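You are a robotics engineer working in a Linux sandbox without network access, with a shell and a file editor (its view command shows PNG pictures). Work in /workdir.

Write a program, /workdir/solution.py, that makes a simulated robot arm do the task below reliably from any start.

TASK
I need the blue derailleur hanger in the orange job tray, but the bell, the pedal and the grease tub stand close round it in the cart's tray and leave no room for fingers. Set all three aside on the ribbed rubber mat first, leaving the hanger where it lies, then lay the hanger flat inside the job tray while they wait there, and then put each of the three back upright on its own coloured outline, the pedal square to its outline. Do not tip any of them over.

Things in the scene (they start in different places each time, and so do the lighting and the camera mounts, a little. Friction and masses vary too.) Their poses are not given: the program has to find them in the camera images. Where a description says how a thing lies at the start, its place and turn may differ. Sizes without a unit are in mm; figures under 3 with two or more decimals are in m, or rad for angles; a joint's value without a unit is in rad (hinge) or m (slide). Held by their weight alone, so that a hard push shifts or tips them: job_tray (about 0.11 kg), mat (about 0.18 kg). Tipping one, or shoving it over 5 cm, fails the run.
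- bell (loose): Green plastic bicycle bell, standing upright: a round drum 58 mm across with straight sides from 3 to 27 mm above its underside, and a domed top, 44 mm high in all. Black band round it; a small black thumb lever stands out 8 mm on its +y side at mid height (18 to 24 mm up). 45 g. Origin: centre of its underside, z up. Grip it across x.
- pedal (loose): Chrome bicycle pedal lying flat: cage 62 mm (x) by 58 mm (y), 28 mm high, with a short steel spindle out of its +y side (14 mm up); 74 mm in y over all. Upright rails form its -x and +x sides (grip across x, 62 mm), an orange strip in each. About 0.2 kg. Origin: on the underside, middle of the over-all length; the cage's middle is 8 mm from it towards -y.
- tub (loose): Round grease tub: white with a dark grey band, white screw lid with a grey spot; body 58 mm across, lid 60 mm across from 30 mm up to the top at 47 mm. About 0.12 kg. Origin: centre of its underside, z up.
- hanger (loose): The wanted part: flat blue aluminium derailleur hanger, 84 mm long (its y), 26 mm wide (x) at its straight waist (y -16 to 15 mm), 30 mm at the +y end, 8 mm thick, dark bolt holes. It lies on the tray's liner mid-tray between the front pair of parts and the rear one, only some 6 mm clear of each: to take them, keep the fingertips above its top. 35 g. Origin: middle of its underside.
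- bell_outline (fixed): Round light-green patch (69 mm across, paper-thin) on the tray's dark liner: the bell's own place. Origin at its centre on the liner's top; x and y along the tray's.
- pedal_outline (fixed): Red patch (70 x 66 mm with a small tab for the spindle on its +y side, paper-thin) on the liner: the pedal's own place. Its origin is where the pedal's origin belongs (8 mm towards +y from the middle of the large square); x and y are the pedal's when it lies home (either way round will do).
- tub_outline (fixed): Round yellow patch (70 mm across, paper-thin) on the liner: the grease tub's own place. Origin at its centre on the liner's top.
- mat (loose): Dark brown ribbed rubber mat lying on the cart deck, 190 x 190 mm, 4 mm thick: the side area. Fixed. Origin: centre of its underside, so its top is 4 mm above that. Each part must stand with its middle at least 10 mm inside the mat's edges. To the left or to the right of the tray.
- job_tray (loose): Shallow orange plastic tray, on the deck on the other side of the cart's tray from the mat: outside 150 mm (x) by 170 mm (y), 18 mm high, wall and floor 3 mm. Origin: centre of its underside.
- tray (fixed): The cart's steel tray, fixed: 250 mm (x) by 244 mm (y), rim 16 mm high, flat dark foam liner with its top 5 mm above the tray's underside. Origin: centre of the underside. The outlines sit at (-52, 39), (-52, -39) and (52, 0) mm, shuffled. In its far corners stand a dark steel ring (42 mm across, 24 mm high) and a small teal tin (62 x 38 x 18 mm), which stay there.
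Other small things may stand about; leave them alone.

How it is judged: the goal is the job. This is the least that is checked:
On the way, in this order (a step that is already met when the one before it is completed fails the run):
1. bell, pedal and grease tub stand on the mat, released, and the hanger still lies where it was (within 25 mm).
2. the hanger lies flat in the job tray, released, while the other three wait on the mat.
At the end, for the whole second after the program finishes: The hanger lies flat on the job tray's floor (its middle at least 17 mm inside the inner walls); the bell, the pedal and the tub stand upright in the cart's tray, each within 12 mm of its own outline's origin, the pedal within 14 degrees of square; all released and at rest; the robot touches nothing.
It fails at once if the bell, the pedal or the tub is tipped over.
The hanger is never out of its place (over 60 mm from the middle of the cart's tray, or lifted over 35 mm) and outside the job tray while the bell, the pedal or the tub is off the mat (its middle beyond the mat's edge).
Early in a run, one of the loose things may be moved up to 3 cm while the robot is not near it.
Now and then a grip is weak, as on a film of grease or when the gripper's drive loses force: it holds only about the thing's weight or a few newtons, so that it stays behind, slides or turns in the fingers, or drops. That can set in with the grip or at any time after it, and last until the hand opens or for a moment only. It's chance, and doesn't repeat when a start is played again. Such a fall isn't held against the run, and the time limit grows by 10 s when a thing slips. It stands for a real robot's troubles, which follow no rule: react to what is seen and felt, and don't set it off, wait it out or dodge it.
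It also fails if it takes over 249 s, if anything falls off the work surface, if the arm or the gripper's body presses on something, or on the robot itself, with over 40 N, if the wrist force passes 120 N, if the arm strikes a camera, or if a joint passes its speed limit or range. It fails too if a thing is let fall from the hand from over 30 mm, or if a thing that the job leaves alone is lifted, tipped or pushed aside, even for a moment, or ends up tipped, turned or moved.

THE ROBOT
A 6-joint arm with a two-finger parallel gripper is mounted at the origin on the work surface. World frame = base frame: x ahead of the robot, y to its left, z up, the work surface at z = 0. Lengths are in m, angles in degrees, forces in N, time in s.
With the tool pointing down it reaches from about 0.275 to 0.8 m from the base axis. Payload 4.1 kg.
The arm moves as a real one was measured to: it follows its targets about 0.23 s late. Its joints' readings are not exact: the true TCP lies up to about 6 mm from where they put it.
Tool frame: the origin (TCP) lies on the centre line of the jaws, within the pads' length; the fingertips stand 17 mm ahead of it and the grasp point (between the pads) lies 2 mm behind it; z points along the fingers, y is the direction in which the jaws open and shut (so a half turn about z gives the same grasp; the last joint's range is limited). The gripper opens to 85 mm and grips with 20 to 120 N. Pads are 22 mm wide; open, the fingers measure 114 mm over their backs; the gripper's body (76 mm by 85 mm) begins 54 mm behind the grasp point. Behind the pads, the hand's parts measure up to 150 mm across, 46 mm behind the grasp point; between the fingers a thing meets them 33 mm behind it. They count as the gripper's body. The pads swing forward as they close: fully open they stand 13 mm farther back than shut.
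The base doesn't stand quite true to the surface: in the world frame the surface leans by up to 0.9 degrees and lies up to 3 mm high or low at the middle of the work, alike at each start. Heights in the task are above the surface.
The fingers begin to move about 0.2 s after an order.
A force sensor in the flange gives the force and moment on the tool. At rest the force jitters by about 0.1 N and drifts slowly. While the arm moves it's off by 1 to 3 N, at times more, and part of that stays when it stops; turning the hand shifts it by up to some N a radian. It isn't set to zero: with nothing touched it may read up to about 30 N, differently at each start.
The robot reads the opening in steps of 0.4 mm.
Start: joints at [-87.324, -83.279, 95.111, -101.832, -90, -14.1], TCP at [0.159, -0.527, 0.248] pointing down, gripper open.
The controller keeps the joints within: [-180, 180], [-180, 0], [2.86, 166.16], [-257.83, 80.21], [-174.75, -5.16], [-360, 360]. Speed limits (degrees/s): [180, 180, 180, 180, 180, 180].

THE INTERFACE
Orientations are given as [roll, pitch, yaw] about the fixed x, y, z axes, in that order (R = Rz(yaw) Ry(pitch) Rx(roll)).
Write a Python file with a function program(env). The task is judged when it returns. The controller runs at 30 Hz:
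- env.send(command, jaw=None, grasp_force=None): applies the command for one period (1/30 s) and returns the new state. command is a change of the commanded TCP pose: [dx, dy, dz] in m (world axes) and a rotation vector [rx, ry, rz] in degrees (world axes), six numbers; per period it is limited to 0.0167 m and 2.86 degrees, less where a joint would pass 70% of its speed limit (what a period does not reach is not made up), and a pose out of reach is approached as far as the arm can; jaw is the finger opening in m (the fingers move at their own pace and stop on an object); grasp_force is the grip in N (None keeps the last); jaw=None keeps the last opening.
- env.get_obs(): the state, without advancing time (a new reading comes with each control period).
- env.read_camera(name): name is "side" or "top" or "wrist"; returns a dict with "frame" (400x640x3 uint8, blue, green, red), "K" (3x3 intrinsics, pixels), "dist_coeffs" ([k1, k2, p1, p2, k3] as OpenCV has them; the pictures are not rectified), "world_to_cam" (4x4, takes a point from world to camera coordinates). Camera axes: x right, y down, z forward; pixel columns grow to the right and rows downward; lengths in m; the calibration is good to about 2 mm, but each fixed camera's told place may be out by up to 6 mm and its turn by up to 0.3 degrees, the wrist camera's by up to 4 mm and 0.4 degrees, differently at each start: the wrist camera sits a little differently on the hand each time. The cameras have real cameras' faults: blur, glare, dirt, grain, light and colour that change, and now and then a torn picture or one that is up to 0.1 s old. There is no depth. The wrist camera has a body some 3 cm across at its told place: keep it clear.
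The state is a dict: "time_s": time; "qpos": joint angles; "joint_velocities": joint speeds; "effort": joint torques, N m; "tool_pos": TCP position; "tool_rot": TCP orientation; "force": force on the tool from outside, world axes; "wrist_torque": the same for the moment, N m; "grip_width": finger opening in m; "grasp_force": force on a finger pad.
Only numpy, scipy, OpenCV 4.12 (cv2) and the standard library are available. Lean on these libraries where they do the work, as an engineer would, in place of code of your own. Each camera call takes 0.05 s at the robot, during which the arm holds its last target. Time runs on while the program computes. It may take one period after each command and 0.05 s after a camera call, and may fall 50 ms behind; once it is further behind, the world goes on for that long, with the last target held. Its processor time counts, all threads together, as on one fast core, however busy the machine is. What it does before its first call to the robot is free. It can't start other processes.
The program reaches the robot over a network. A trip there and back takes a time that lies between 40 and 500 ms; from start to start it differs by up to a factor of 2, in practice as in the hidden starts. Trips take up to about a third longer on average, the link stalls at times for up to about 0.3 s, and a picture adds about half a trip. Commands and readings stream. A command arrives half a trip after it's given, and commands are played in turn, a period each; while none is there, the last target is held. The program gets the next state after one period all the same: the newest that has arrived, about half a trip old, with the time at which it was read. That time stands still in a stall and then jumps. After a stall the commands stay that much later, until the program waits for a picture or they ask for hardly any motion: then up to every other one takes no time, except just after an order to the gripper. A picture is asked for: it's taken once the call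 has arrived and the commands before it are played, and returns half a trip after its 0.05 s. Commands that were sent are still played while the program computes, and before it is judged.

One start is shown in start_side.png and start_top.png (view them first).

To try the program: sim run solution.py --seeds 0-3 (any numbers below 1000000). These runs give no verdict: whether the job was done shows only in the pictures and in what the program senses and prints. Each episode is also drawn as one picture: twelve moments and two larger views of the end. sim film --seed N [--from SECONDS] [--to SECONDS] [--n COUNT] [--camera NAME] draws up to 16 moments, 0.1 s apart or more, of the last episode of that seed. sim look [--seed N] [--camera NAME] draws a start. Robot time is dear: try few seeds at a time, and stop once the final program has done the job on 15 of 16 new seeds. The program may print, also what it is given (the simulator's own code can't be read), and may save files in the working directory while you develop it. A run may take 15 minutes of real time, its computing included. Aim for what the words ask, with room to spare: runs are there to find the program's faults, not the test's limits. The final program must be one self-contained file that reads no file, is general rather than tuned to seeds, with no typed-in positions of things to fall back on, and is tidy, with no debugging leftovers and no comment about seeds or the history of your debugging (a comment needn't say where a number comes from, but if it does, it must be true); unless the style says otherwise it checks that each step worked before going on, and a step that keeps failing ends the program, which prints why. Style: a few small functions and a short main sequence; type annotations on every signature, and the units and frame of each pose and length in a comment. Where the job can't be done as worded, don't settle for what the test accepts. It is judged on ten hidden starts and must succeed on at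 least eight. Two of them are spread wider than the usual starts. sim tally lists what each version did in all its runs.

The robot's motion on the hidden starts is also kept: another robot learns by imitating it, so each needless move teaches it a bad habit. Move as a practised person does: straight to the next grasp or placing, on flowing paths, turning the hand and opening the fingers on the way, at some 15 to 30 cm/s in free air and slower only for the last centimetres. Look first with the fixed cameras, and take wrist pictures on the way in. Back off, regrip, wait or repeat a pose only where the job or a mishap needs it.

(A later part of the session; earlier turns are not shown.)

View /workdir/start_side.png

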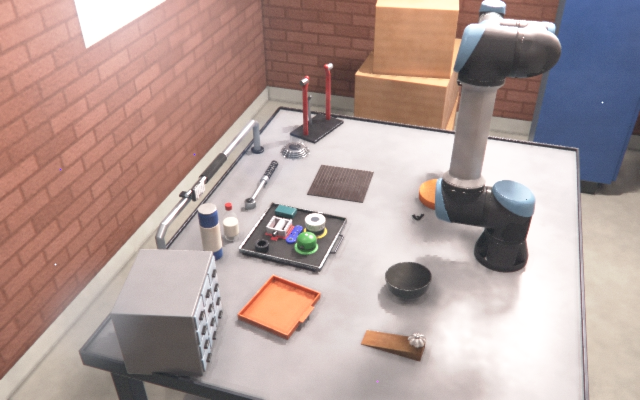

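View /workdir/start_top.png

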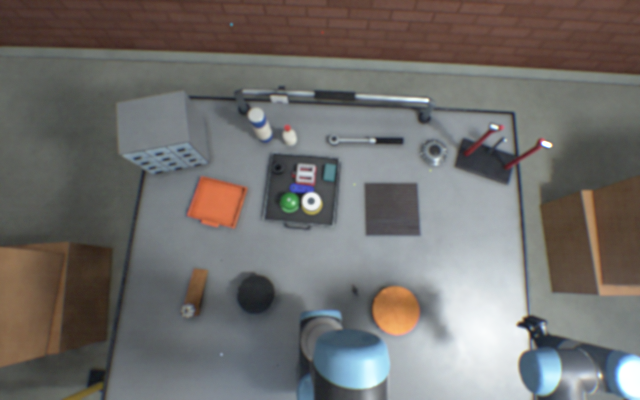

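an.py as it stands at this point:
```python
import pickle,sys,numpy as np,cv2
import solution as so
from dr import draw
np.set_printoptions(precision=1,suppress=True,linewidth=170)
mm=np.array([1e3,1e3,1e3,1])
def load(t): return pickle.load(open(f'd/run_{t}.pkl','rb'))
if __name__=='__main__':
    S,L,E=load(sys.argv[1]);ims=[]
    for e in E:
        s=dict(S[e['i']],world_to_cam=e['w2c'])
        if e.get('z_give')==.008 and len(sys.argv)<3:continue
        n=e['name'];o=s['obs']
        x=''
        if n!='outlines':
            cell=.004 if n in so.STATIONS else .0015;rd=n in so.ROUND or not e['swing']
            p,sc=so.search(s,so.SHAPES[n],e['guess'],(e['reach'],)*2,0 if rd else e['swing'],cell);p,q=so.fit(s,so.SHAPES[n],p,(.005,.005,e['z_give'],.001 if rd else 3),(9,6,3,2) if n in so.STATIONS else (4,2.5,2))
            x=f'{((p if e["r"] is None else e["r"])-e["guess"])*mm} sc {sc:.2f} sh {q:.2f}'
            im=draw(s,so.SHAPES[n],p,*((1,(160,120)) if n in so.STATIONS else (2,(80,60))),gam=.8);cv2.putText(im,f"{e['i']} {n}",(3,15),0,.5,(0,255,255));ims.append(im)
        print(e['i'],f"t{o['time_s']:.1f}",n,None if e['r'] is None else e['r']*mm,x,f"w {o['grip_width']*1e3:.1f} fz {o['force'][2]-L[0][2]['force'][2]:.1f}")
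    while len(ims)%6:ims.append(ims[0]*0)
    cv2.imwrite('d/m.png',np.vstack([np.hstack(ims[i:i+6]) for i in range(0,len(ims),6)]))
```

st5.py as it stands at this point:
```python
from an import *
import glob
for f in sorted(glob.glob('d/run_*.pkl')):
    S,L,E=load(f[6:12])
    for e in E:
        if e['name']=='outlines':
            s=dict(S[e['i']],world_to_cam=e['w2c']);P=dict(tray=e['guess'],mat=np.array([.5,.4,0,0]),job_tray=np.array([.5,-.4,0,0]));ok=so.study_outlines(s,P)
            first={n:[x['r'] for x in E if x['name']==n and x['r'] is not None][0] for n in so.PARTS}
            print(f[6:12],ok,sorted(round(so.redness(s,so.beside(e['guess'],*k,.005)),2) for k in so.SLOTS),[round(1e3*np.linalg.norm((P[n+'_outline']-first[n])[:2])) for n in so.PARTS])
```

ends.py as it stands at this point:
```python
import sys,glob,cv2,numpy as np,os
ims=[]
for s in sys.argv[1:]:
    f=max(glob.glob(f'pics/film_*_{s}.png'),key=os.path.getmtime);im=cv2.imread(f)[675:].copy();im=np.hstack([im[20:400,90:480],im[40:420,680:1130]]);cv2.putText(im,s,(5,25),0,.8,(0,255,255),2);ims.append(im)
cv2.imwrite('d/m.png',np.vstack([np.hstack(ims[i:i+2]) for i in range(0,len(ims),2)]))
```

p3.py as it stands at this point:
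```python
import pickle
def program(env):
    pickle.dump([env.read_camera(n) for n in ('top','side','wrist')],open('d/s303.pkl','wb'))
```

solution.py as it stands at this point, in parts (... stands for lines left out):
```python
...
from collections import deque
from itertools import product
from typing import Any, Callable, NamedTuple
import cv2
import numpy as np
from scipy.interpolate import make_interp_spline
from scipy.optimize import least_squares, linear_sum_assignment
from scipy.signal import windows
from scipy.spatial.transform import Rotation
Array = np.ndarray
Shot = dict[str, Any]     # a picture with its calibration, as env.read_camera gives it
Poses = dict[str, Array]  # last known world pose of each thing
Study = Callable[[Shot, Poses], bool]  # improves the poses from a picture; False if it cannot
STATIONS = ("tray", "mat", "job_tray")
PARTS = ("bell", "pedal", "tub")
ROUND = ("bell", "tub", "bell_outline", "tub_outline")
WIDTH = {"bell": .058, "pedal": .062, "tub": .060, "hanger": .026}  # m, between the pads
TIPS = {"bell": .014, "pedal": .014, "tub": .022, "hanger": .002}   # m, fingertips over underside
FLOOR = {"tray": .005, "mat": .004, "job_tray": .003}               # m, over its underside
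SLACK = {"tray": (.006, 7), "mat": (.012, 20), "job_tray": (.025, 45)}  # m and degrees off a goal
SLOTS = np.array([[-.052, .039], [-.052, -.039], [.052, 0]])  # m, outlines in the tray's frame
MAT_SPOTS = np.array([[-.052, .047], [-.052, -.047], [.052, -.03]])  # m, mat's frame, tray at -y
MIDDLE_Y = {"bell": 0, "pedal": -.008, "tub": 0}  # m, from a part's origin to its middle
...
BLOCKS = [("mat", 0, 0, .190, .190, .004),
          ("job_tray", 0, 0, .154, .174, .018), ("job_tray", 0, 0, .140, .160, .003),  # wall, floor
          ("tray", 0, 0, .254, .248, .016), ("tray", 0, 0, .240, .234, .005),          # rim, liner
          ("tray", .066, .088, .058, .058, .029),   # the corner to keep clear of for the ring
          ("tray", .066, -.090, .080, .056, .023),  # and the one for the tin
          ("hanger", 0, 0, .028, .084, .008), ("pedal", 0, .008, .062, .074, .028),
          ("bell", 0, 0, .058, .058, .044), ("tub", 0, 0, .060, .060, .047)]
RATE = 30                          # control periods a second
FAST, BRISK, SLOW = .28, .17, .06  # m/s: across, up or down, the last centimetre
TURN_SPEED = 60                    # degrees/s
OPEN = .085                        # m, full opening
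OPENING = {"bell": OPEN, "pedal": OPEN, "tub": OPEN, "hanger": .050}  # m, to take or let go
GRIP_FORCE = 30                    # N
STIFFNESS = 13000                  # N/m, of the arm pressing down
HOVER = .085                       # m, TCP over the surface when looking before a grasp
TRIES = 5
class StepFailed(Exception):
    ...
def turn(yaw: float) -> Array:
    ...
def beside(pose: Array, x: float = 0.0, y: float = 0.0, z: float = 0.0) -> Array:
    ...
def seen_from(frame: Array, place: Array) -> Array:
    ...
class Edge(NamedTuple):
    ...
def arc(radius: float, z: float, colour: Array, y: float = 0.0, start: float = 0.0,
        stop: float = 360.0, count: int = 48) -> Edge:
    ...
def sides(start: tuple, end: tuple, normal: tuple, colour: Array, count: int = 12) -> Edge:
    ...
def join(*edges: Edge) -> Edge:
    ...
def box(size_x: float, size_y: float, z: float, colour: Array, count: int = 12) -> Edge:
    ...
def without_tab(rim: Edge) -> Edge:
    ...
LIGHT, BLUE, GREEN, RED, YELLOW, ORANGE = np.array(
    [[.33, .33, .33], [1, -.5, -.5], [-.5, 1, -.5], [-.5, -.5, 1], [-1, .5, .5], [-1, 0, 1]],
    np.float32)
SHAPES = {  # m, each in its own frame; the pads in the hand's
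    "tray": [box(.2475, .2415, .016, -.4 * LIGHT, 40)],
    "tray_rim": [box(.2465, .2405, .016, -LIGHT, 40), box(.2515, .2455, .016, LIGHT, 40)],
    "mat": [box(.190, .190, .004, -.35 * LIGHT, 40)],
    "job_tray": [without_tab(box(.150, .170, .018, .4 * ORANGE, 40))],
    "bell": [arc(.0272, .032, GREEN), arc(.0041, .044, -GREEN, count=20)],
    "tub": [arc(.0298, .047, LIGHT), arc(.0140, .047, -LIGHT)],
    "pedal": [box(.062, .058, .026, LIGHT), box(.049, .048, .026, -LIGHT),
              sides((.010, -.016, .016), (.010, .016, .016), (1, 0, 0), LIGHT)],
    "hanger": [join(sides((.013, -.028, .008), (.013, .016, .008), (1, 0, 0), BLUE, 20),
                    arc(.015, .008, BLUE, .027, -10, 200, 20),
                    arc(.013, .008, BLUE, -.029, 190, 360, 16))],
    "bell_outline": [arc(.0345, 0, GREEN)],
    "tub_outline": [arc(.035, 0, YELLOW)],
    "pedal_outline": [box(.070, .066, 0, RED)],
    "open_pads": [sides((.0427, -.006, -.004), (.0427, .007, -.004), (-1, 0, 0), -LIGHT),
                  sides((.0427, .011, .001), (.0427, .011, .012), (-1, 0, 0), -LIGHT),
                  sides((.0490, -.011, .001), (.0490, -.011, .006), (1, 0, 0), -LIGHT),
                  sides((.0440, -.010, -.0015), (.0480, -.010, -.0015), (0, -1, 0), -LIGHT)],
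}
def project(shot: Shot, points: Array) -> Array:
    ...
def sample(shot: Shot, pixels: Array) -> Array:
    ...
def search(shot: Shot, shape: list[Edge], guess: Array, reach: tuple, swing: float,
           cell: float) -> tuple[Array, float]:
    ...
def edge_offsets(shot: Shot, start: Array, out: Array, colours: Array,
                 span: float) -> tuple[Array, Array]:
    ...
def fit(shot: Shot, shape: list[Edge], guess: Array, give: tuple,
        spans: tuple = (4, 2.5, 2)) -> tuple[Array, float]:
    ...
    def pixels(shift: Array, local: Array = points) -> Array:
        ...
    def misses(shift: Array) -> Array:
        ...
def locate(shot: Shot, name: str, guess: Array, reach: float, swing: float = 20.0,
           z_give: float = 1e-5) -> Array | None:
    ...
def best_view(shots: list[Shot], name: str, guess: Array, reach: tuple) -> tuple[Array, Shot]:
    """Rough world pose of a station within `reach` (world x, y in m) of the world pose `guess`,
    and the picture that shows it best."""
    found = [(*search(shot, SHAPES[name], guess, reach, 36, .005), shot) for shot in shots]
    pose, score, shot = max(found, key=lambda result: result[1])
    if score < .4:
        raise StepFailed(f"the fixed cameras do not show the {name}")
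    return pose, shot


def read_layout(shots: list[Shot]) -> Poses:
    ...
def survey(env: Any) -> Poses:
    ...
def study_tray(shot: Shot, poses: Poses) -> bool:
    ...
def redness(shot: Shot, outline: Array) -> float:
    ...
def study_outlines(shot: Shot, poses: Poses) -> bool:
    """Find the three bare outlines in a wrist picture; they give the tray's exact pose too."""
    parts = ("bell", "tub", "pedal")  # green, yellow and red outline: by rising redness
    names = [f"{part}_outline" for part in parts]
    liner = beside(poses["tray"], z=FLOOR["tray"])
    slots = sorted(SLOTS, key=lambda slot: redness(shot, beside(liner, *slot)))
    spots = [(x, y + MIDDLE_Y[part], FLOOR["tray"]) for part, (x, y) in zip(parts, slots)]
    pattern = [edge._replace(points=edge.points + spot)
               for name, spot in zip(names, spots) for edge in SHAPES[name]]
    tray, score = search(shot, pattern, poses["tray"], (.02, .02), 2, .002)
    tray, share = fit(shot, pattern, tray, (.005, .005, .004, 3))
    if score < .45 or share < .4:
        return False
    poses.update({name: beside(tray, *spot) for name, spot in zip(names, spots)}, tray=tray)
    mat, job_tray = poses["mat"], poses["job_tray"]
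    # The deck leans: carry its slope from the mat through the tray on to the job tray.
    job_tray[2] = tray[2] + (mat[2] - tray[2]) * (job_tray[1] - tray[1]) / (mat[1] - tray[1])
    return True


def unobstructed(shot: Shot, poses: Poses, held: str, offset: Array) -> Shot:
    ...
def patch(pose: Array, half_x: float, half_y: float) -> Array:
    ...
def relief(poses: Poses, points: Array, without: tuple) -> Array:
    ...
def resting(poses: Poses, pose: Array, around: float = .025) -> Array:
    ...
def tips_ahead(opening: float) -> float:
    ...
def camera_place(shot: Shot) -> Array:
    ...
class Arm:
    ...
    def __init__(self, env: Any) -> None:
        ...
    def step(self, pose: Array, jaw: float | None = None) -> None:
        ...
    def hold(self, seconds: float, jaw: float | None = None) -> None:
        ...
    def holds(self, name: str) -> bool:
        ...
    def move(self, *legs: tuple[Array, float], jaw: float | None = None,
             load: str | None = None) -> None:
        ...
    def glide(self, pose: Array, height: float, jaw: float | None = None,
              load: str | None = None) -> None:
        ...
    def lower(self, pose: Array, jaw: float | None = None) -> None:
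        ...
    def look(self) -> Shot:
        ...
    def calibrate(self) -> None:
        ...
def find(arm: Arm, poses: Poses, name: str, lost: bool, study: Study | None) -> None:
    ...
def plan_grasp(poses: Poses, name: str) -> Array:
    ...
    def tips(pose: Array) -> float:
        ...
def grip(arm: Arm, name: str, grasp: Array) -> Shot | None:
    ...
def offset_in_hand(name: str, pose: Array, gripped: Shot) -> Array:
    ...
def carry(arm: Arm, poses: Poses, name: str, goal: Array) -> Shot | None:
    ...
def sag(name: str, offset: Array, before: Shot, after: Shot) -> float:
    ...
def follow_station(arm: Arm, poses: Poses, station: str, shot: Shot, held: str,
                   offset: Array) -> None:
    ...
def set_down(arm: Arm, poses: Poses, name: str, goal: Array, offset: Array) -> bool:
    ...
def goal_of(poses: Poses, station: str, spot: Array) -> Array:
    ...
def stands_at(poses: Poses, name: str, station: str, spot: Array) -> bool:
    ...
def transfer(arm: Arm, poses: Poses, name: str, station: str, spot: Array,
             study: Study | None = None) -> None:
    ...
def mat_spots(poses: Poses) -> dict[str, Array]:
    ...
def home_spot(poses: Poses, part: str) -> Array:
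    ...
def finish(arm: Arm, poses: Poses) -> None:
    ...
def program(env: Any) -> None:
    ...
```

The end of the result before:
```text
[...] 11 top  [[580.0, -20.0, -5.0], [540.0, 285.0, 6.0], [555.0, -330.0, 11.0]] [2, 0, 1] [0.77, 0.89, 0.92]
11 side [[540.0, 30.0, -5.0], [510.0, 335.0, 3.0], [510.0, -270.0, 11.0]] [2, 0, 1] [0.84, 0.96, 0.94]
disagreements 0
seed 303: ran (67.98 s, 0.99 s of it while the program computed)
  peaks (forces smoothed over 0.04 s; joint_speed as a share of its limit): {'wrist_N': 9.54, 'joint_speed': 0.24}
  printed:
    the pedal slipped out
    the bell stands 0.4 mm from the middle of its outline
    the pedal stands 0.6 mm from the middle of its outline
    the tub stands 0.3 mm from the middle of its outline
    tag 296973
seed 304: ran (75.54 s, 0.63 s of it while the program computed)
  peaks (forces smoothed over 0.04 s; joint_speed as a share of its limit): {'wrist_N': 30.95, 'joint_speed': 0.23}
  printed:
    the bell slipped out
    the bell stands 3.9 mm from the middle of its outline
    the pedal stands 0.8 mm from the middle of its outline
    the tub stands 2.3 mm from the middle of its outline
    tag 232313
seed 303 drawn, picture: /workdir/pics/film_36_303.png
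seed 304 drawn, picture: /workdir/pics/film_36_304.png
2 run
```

```bash
cd /workdir; python3 an.py 232313 x; python3 - <<'E'
from an import *
S,L,E=load('232313')
F=np.array([o['force'] for c,j,o in L]);F-=np.median(F,0);N=np.linalg.norm(F,axis=1);T=np.array([o['time_s'] for c,j,o in L])
print([(round(T[k],1).item(),F[k].round().tolist()) for k in range(5,len(F)-5) if N[k]>9 and N[k]==N[max(0,k-20):k+20].max()])
print([(round(s['obs']['time_s'],1),round(s['obs']['grasp_force'])) for s in S if s['obs']['grip_width']<.07])
s=S[2];o=s['obs'];h=np.r_[o['tool_pos'],o['tool_rot'][2]+90];p,q=so.fit(s,so.SHAPES['open_pads'],h,(.004,.004,.004,1e-3),(9,6,3,2));print(so.seen_from(h,p)*1e3,q,[x['name'] for x in S[:5]])
cv2.imwrite('d/m2.png',draw(s,so.SHAPES['open_pads'],p,8,(100,40),.7))
E
```

View /workdir/d/m2.png

```text
3 t5.4 tray [608.3 -20.1   1.5   1.9] [ -6.7 -10.1   1.5   1.9] sc 0.40 sh 0.60 w 84.9 fz -0.4
3 t5.4 tub [555.4 -63.3   7.9   1.9] [-0.2 -3.6 -0.  -0. ] sc 0.98 sh 1.00 w 84.9 fz -0.4
4 t7.6 tub [555.4 -63.9   7.9   1.9] [ 0.  -0.6 -0.  -0. ] sc 0.95 sh 0.81 w 58.9 fz 6.8
5 t10.2 tub [555.5 -62.9   6.2   1.9] [-0.   1.  -1.7  0. ] sc 0.98 sh 0.92 w 58.9 fz -1.8
5 t10.2 tub [ 492.7 -424.1   35.1   10.9] [ 0.2  1.3 -2.2  0. ] sc 0.99 sh 0.91 w 58.9 fz -1.8
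5 t10.2 mat [ 544.4 -364.4   -2.8    8. ] [11.8 16.3 -5.7 -2.9] sc 0.30 sh 0.45 w 58.9 fz -1.8
6 t12.0 tub [ 499.7 -417.6    1.2    8. ] [ 0.2  0.6 -0.  -0. ] sc 0.99 sh 0.94 w 84.9 fz -0.4
7 t15.0 pedal [555.1   8.1   7.9   1.9] [-0.5 -2.2 -0.   0. ] sc 0.92 sh 0.82 w 84.9 fz 0.1
8 t17.1 pedal [555.9   7.5   7.9   1.5] [ 0.8 -0.5 -0.  -0.4] sc 0.80 sh 0.71 w 61.2 fz 6.4
9 t19.6 pedal [555.8   8.2   6.7   1.9] [ 0.5  0.7 -1.2 -0. ] sc 0.81 sh 0.69 w 61.2 fz -2.1
9 t19.6 pedal [ 489.9 -324.2   36.1    8. ] [ 0.7  1.  -1.2 -0. ] sc 0.81 sh 0.69 w 61.2 fz -2.1
9 t19.6 mat [ 544.1 -363.3   -2.4    8.6] [-0.3  1.1  0.5  0.6] sc 0.52 sh 0.52 w 61.2 fz -2.1
10 t21.4 pedal [ 487.1 -331.6    1.6    8.5] [ 0.3  0.9  0.  -0.1] sc 0.90 sh 0.78 w 84.9 fz 0.2
11 t24.3 bell [657.8 -17.7   7.9   1.9] [-1.8  3.  -0.  -0. ] sc 0.91 sh 0.96 w 84.9 fz -0.4
12 t26.2 bell [657.9 -17.1   7.9   1.9] [ 0.1  0.6  0.  -0. ] sc 0.84 sh 0.88 w 56.5 fz 0.6
13 t29.8 bell [652.8 -18.3   7.9   1.9] [-3.7  5.7  0.   0. ] sc 0.92 sh 0.97 w 84.9 fz -0.6
14 t31.8 bell [653.1 -17.8   7.9   1.9] [0.3 0.5 0.  0. ] sc 0.84 sh 0.85 w 56.5 fz 3.8
15 t34.1 bell [653.  -18.    8.2   1.9] [ 0.1 -0.2  0.3 -0. ] sc 0.94 sh 0.84 w 57.3 fz -1.2
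15 t34.1 bell [ 593.2 -316.9   39.7    8.6] [ 0.5 -1.1  1.3  0. ] sc 0.95 sh 0.87 w 57.3 fz -1.2
15 t34.1 mat [ 544.2 -361.4   -2.4    8.3] [ 0.2  1.9 -0.  -0.3] sc 0.58 sh 0.21 w 57.3 fz -1.2
16 t35.9 bell [ 591.2 -322.6    1.6    8.3] [-0.2  1.6  0.   0. ] sc 0.94 sh 0.74 w 84.9 fz 0.0
17 t38.4 outlines [608.2 -21.4   5.5   1.9]  w 84.9 fz -0.4
17 t38.4 hanger [608.  -17.7  10.5   0.7] [ 0.4  3.  -0.  -1.2] sc 1.00 sh 1.00 w 84.9 fz -0.4
18 t40.5 hanger [608.2 -18.   10.5   0.2] [ 0.2 -0.3 -0.  -0.6] sc 0.99 sh 0.86 w 24.5 fz 5.6
19 t42.8 hanger [608.  -16.6   8.2   0.7] [-0.1  1.4 -2.9 -0. ] sc 0.99 sh 0.92 w 24.5 fz -0.5
19 t42.8 hanger [549.3 247.6  44.    5.5] [-0.2  1.6 -3.6 -0. ] sc 0.99 sh 0.95 w 24.5 fz -0.5
19 t42.8 job_tray [571.4 244.8   5.3   5.1] [23.8 -9.5 -6.6 -0.4] sc 0.87 sh 0.58 w 24.5 fz -0.5
20 t44.5 hanger [572.5 246.9   8.3   4.9] [ 1.1  2.1  0.  -0.2] sc 1.00 sh 1.00 w 50.2 fz -0.3
21 t48.2 bell [ 591.  -323.9    1.6    8.3] [-0.2 -1.3  0.   0. ] sc 0.97 sh 0.87 w 84.9 fz -0.5
22 t50.2 bell [ 591.2 -322.8    1.6    8.3] [0.2 1.  0.  0. ] sc 0.95 sh 0.74 w 56.5 fz 3.7
23 t52.6 bell [ 591.3 -325.2    4.6    8.3] [ 0.3 -2.4  3.   0. ] sc 0.87 sh 0.88 w 56.5 fz -0.7
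23 t52.6 bell [658.4 -29.7  43.2   1.9] [-0.1 -1.3  2.1  0. ] sc 0.87 sh 0.90 w 56.5 fz -0.7
24 t54.3 bell [659.3 -23.9  10.5   1.9] [-0.9 -4.2 -0.  -0. ] sc 0.87 sh 0.75 w 84.9 fz -0.0
25 t57.0 pedal [ 486.8 -331.7    1.6    8.5] [-0.3 -0.1  0.   0. ] sc 0.93 sh 0.78 w 84.9 fz -0.4
26 t58.9 pedal [ 487.6 -332.     1.6    8.3] [ 0.7 -0.3 -0.  -0.2] sc 0.85 sh 0.76 w 61.2 fz 6.1
27 t61.5 pedal [ 487.6 -332.     1.5    8.5] [ 0.6  0.2 -0.2 -0. ] sc 0.73 sh 0.68 w 61.2 fz -2.6
27 t61.5 pedal [554.2  -1.2  33.7   1.9] [ 0.4  0.3 -0.1  0. ] sc 0.73 sh 0.68 w 61.2 fz -2.6
28 t63.1 pedal [555.5   6.5  10.5   3.2] [ 0.3 -2.6 -0.   1.3] sc 0.83 sh 0.44 w 84.9 fz -0.2
29 t66.2 tub [ 499.4 -417.9    1.6    8. ] [-0.3 -0.3 -0.  -0. ] sc 1.00 sh 1.00 w 84.9 fz -0.2
30 t68.0 tub [ 499.6 -418.2    1.6    8. ] [ 0.1 -0.3 -0.   0. ] sc 0.99 sh 0.88 w 58.9 fz 5.0
31 t70.6 tub [ 499.7 -417.6    0.5    8. ] [ 0.1  0.6 -1.1  0. ] sc 0.97 sh 0.91 w 58.9 fz -1.7
31 t70.6 tub [556.3 -73.4  33.1   1.9] [-0.3  0.7 -0.8  0. ] sc 0.97 sh 0.90 w 58.9 fz -1.7
32 t72.2 tub [554.5 -66.8  10.5   1.9] [-3.1 -3.1 -0.   0. ] sc 0.92 sh 0.50 w 84.9 fz 0.1
33 t74.0 bell [659.1 -23.4  10.5   1.9] [-0.2  0.5 -0.  -0. ] sc 0.93 sh 0.97 w 84.9 fz -0.3
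33 t74.0 pedal [555.4   7.   10.5   3.5] [-0.1  0.6 -0.   0.3] sc 0.89 sh 0.93 w 84.9 fz -0.3
33 t74.0 tub [556.2 -64.   10.5   1.9] [ 1.7  2.8 -0.  -0. ] sc 0.99 sh 0.93 w 84.9 fz -0.3
[]
[(7.6, 31), (10.2, 32), (17.1, 35), (19.6, 34), (26.2, 26), (31.8, 33), (34.1, 6), (40.5, 29), (42.8, 29), (44.5, 0), (50.2, 33), (52.6, 33), (58.9, 35), (61.5, 34), (68.0, 32), (70.6, 33)]
[ 2.4 -2.  -1.1] 1.0 ['top', 'side', 'wrist', 'wrist', 'wrist']
```

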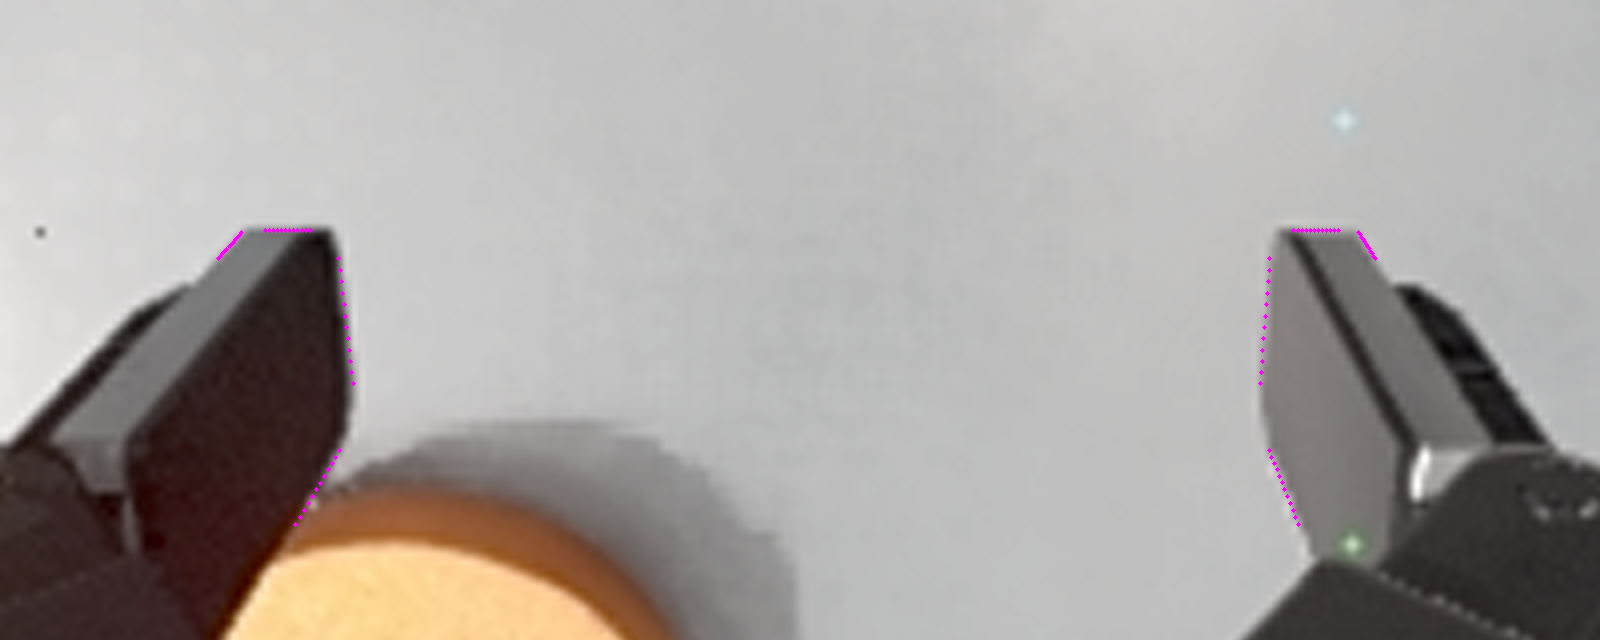

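```bash
cd /workdir; python3 - <<'E'
s=open('solution.py').read()
def rep(a,b):
    global s
    assert s.count(a)==1,(s.count(a),a); s=s.replace(a,b)
rep('''    tray, share = fit(shot, pattern, tray, (.005, .005, .004, 3))
''','''    tray, _ = fit(shot, pattern, tray, (.005, .005, .004, 3))
    tray[2] = (tray[2] + poses["tray"][2]) / 2  # the rim told the height about as well
    tray, share = fit(shot, pattern, tray, (.005, .005, 1e-5, 3))
''')
rep('''    and the picture that shows it best."""''','''    and the picture that shows it best. The first picture wins unless another is clearly better."""''')
rep('''    pose, score, shot = max(found, key=lambda result: result[1])
''','''    pose, score, shot = max(found, key=lambda result: result[1] + .2 * (result is found[0]))
''')
open('solution.py','w').write(s)
E
awk 'length>100{print FILENAME": "FNR}' solution.py; python3 st5.py | head -12; python3 - <<'E'
from an import *
S=pickle.load(open('d/s303.pkl','rb'));print({k:v*mm for k,v in so.read_layout(S[:2]).items()})
E
sim run solution.py --seeds 400-403 | grep -v drawn; sim run solution.py --seeds 404-407 | grep -v drawn; python3 ends.py 400 401 402 403 404 405 406 407
```

View /workdir/d/m.png

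```text
232313 True [-0.05, 0.0, 0.3] [3, 0, 2]
296973 True [-0.22, 0.04, 0.38] [1, 2, 2]
461331 True [-0.22, 0.01, 0.38] [3, 3, 2]
473962 True [-0.2, 0.04, 0.42] [1, 2, 2]
496056 True [-0.15, 0.08, 0.39] [2, 1, 1]
604382 True [-0.12, 0.0, 0.29] [1, 2, 2]
624385 True [-0.18, 0.03, 0.37] [3, 2, 0]
629331 True [-0.22, 0.01, 0.37] [1, 0, 4]
858070 True [-0.23, 0.03, 0.37] [2, 1, 1]
922577 True [-0.23, 0.01, 0.38] [1, 1, 2]
{'tray': array([640. , -15. ,   0. ,  -2.4]), 'mat': array([630., 290.,   0.,  -3.]), 'job_tray': array([ 580. , -325. ,    0. ,  -10.8]), 'hanger': array([640. , -15. ,   5. ,  -2.4]), 'bell': array([589.7,  26.1,   5. ,  -2.4]), 'pedal': array([586.1, -59.8,   5. ,  -2.4]), 'tub': array([692. , -17.2,   5. ,  -2.4])}
seed 400: ran (67.42 s, 0.61 s of it while the program computed)
  peaks (forces smoothed over 0.04 s; joint_speed as a share of its limit): {'wrist_N': 8.26, 'joint_speed': 0.23}
  printed:
    the pedal slipped out
    the grip on the hanger is weak
    the bell stands 0.1 mm from the middle of its outline
    the pedal stands 0.4 mm from the middle of its outline
    the tub stands 0.1 mm from the middle of its outline
seed 401: ran (65.86 s, 0.68 s of it while the program computed)
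  peaks (forces smoothed over 0.04 s; joint_speed as a share of its limit): {'wrist_N': 14.06, 'joint_speed': 0.23}
  printed:
    the bell stands 2.0 mm from the middle of its outline
    the pedal stands 1.1 mm from the middle of its outline
    the tub stands 1.1 mm from the middle of its outline
seed 402: ran (69.51 s, 0.66 s of it while the program computed)
  peaks (forces smoothed over 0.04 s; joint_speed as a share of its limit): {'wrist_N': 8.5, 'joint_speed': 0.25}
  printed:
    the grip on the hanger is weak
    the grip on the bell is weak
    the bell stands 1.8 mm from the middle of its outline
    the pedal stands 0.4 mm from the middle of its outline
    the tub stands 1.0 mm from the middle of its outline
seed 403: ran (61.18 s, 0.3 s of it while the program computed)
  peaks (forces smoothed over 0.04 s; joint_speed as a share of its limit): {'wrist_N': 11.84, 'joint_speed': 0.25}
  printed:
    the bell stands 0.5 mm from the middle of its outline
    the pedal stands 0.7 mm from the middle of its outline
    the tub stands 0.3 mm from the middle of its outline
4 run
seed 404: ran (67.85 s, 0.66 s of it while the program computed)
  peaks (forces smoothed over 0.04 s; joint_speed as a share of its limit): {'wrist_N': 16.47, 'joint_speed': 0.25}
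  printed:
    the bell stands 2.1 mm from the middle of its outline
    the pedal stands 0.7 mm from the middle of its outline
    the tub stands 0.6 mm from the middle of its outline
seed 405: ran (69.49 s, 0.56 s of it while the program computed)
  peaks (forces smoothed over 0.04 s; joint_speed as a share of its limit): {'wrist_N': 13.74, 'joint_speed': 0.23}
  printed:
    the grip on the tub is weak
    the bell stands 1.4 mm from the middle of its outline
    the pedal stands 0.5 mm from the middle of its outline
    the tub stands 1.6 mm from the middle of its outline
seed 406: ran (62.58 s, 0.75 s of it while the program computed)
  peaks (forces smoothed over 0.04 s; joint_speed as a share of its limit): {'wrist_N': 10.89, 'joint_speed': 0.24}
  printed:
    the bell stands 0.4 mm from the middle of its outline
    the pedal stands 0.7 mm from the middle of its outline
    the tub stands 1.1 mm from the middle of its outline
seed 407: ran (67.01 s, 0.74 s of it while the program computed)
  peaks (forces smoothed over 0.04 s; joint_speed as a share of its limit): {'wrist_N': 22.38, 'joint_speed': 0.26}
  printed:
    the grip on the pedal is weak
    the bell stands 0.8 mm from the middle of its outline
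    the pedal stands 2.2 mm from the middle of its outline
    the tub stands 2.2 mm from the middle of its outline
4 run
```

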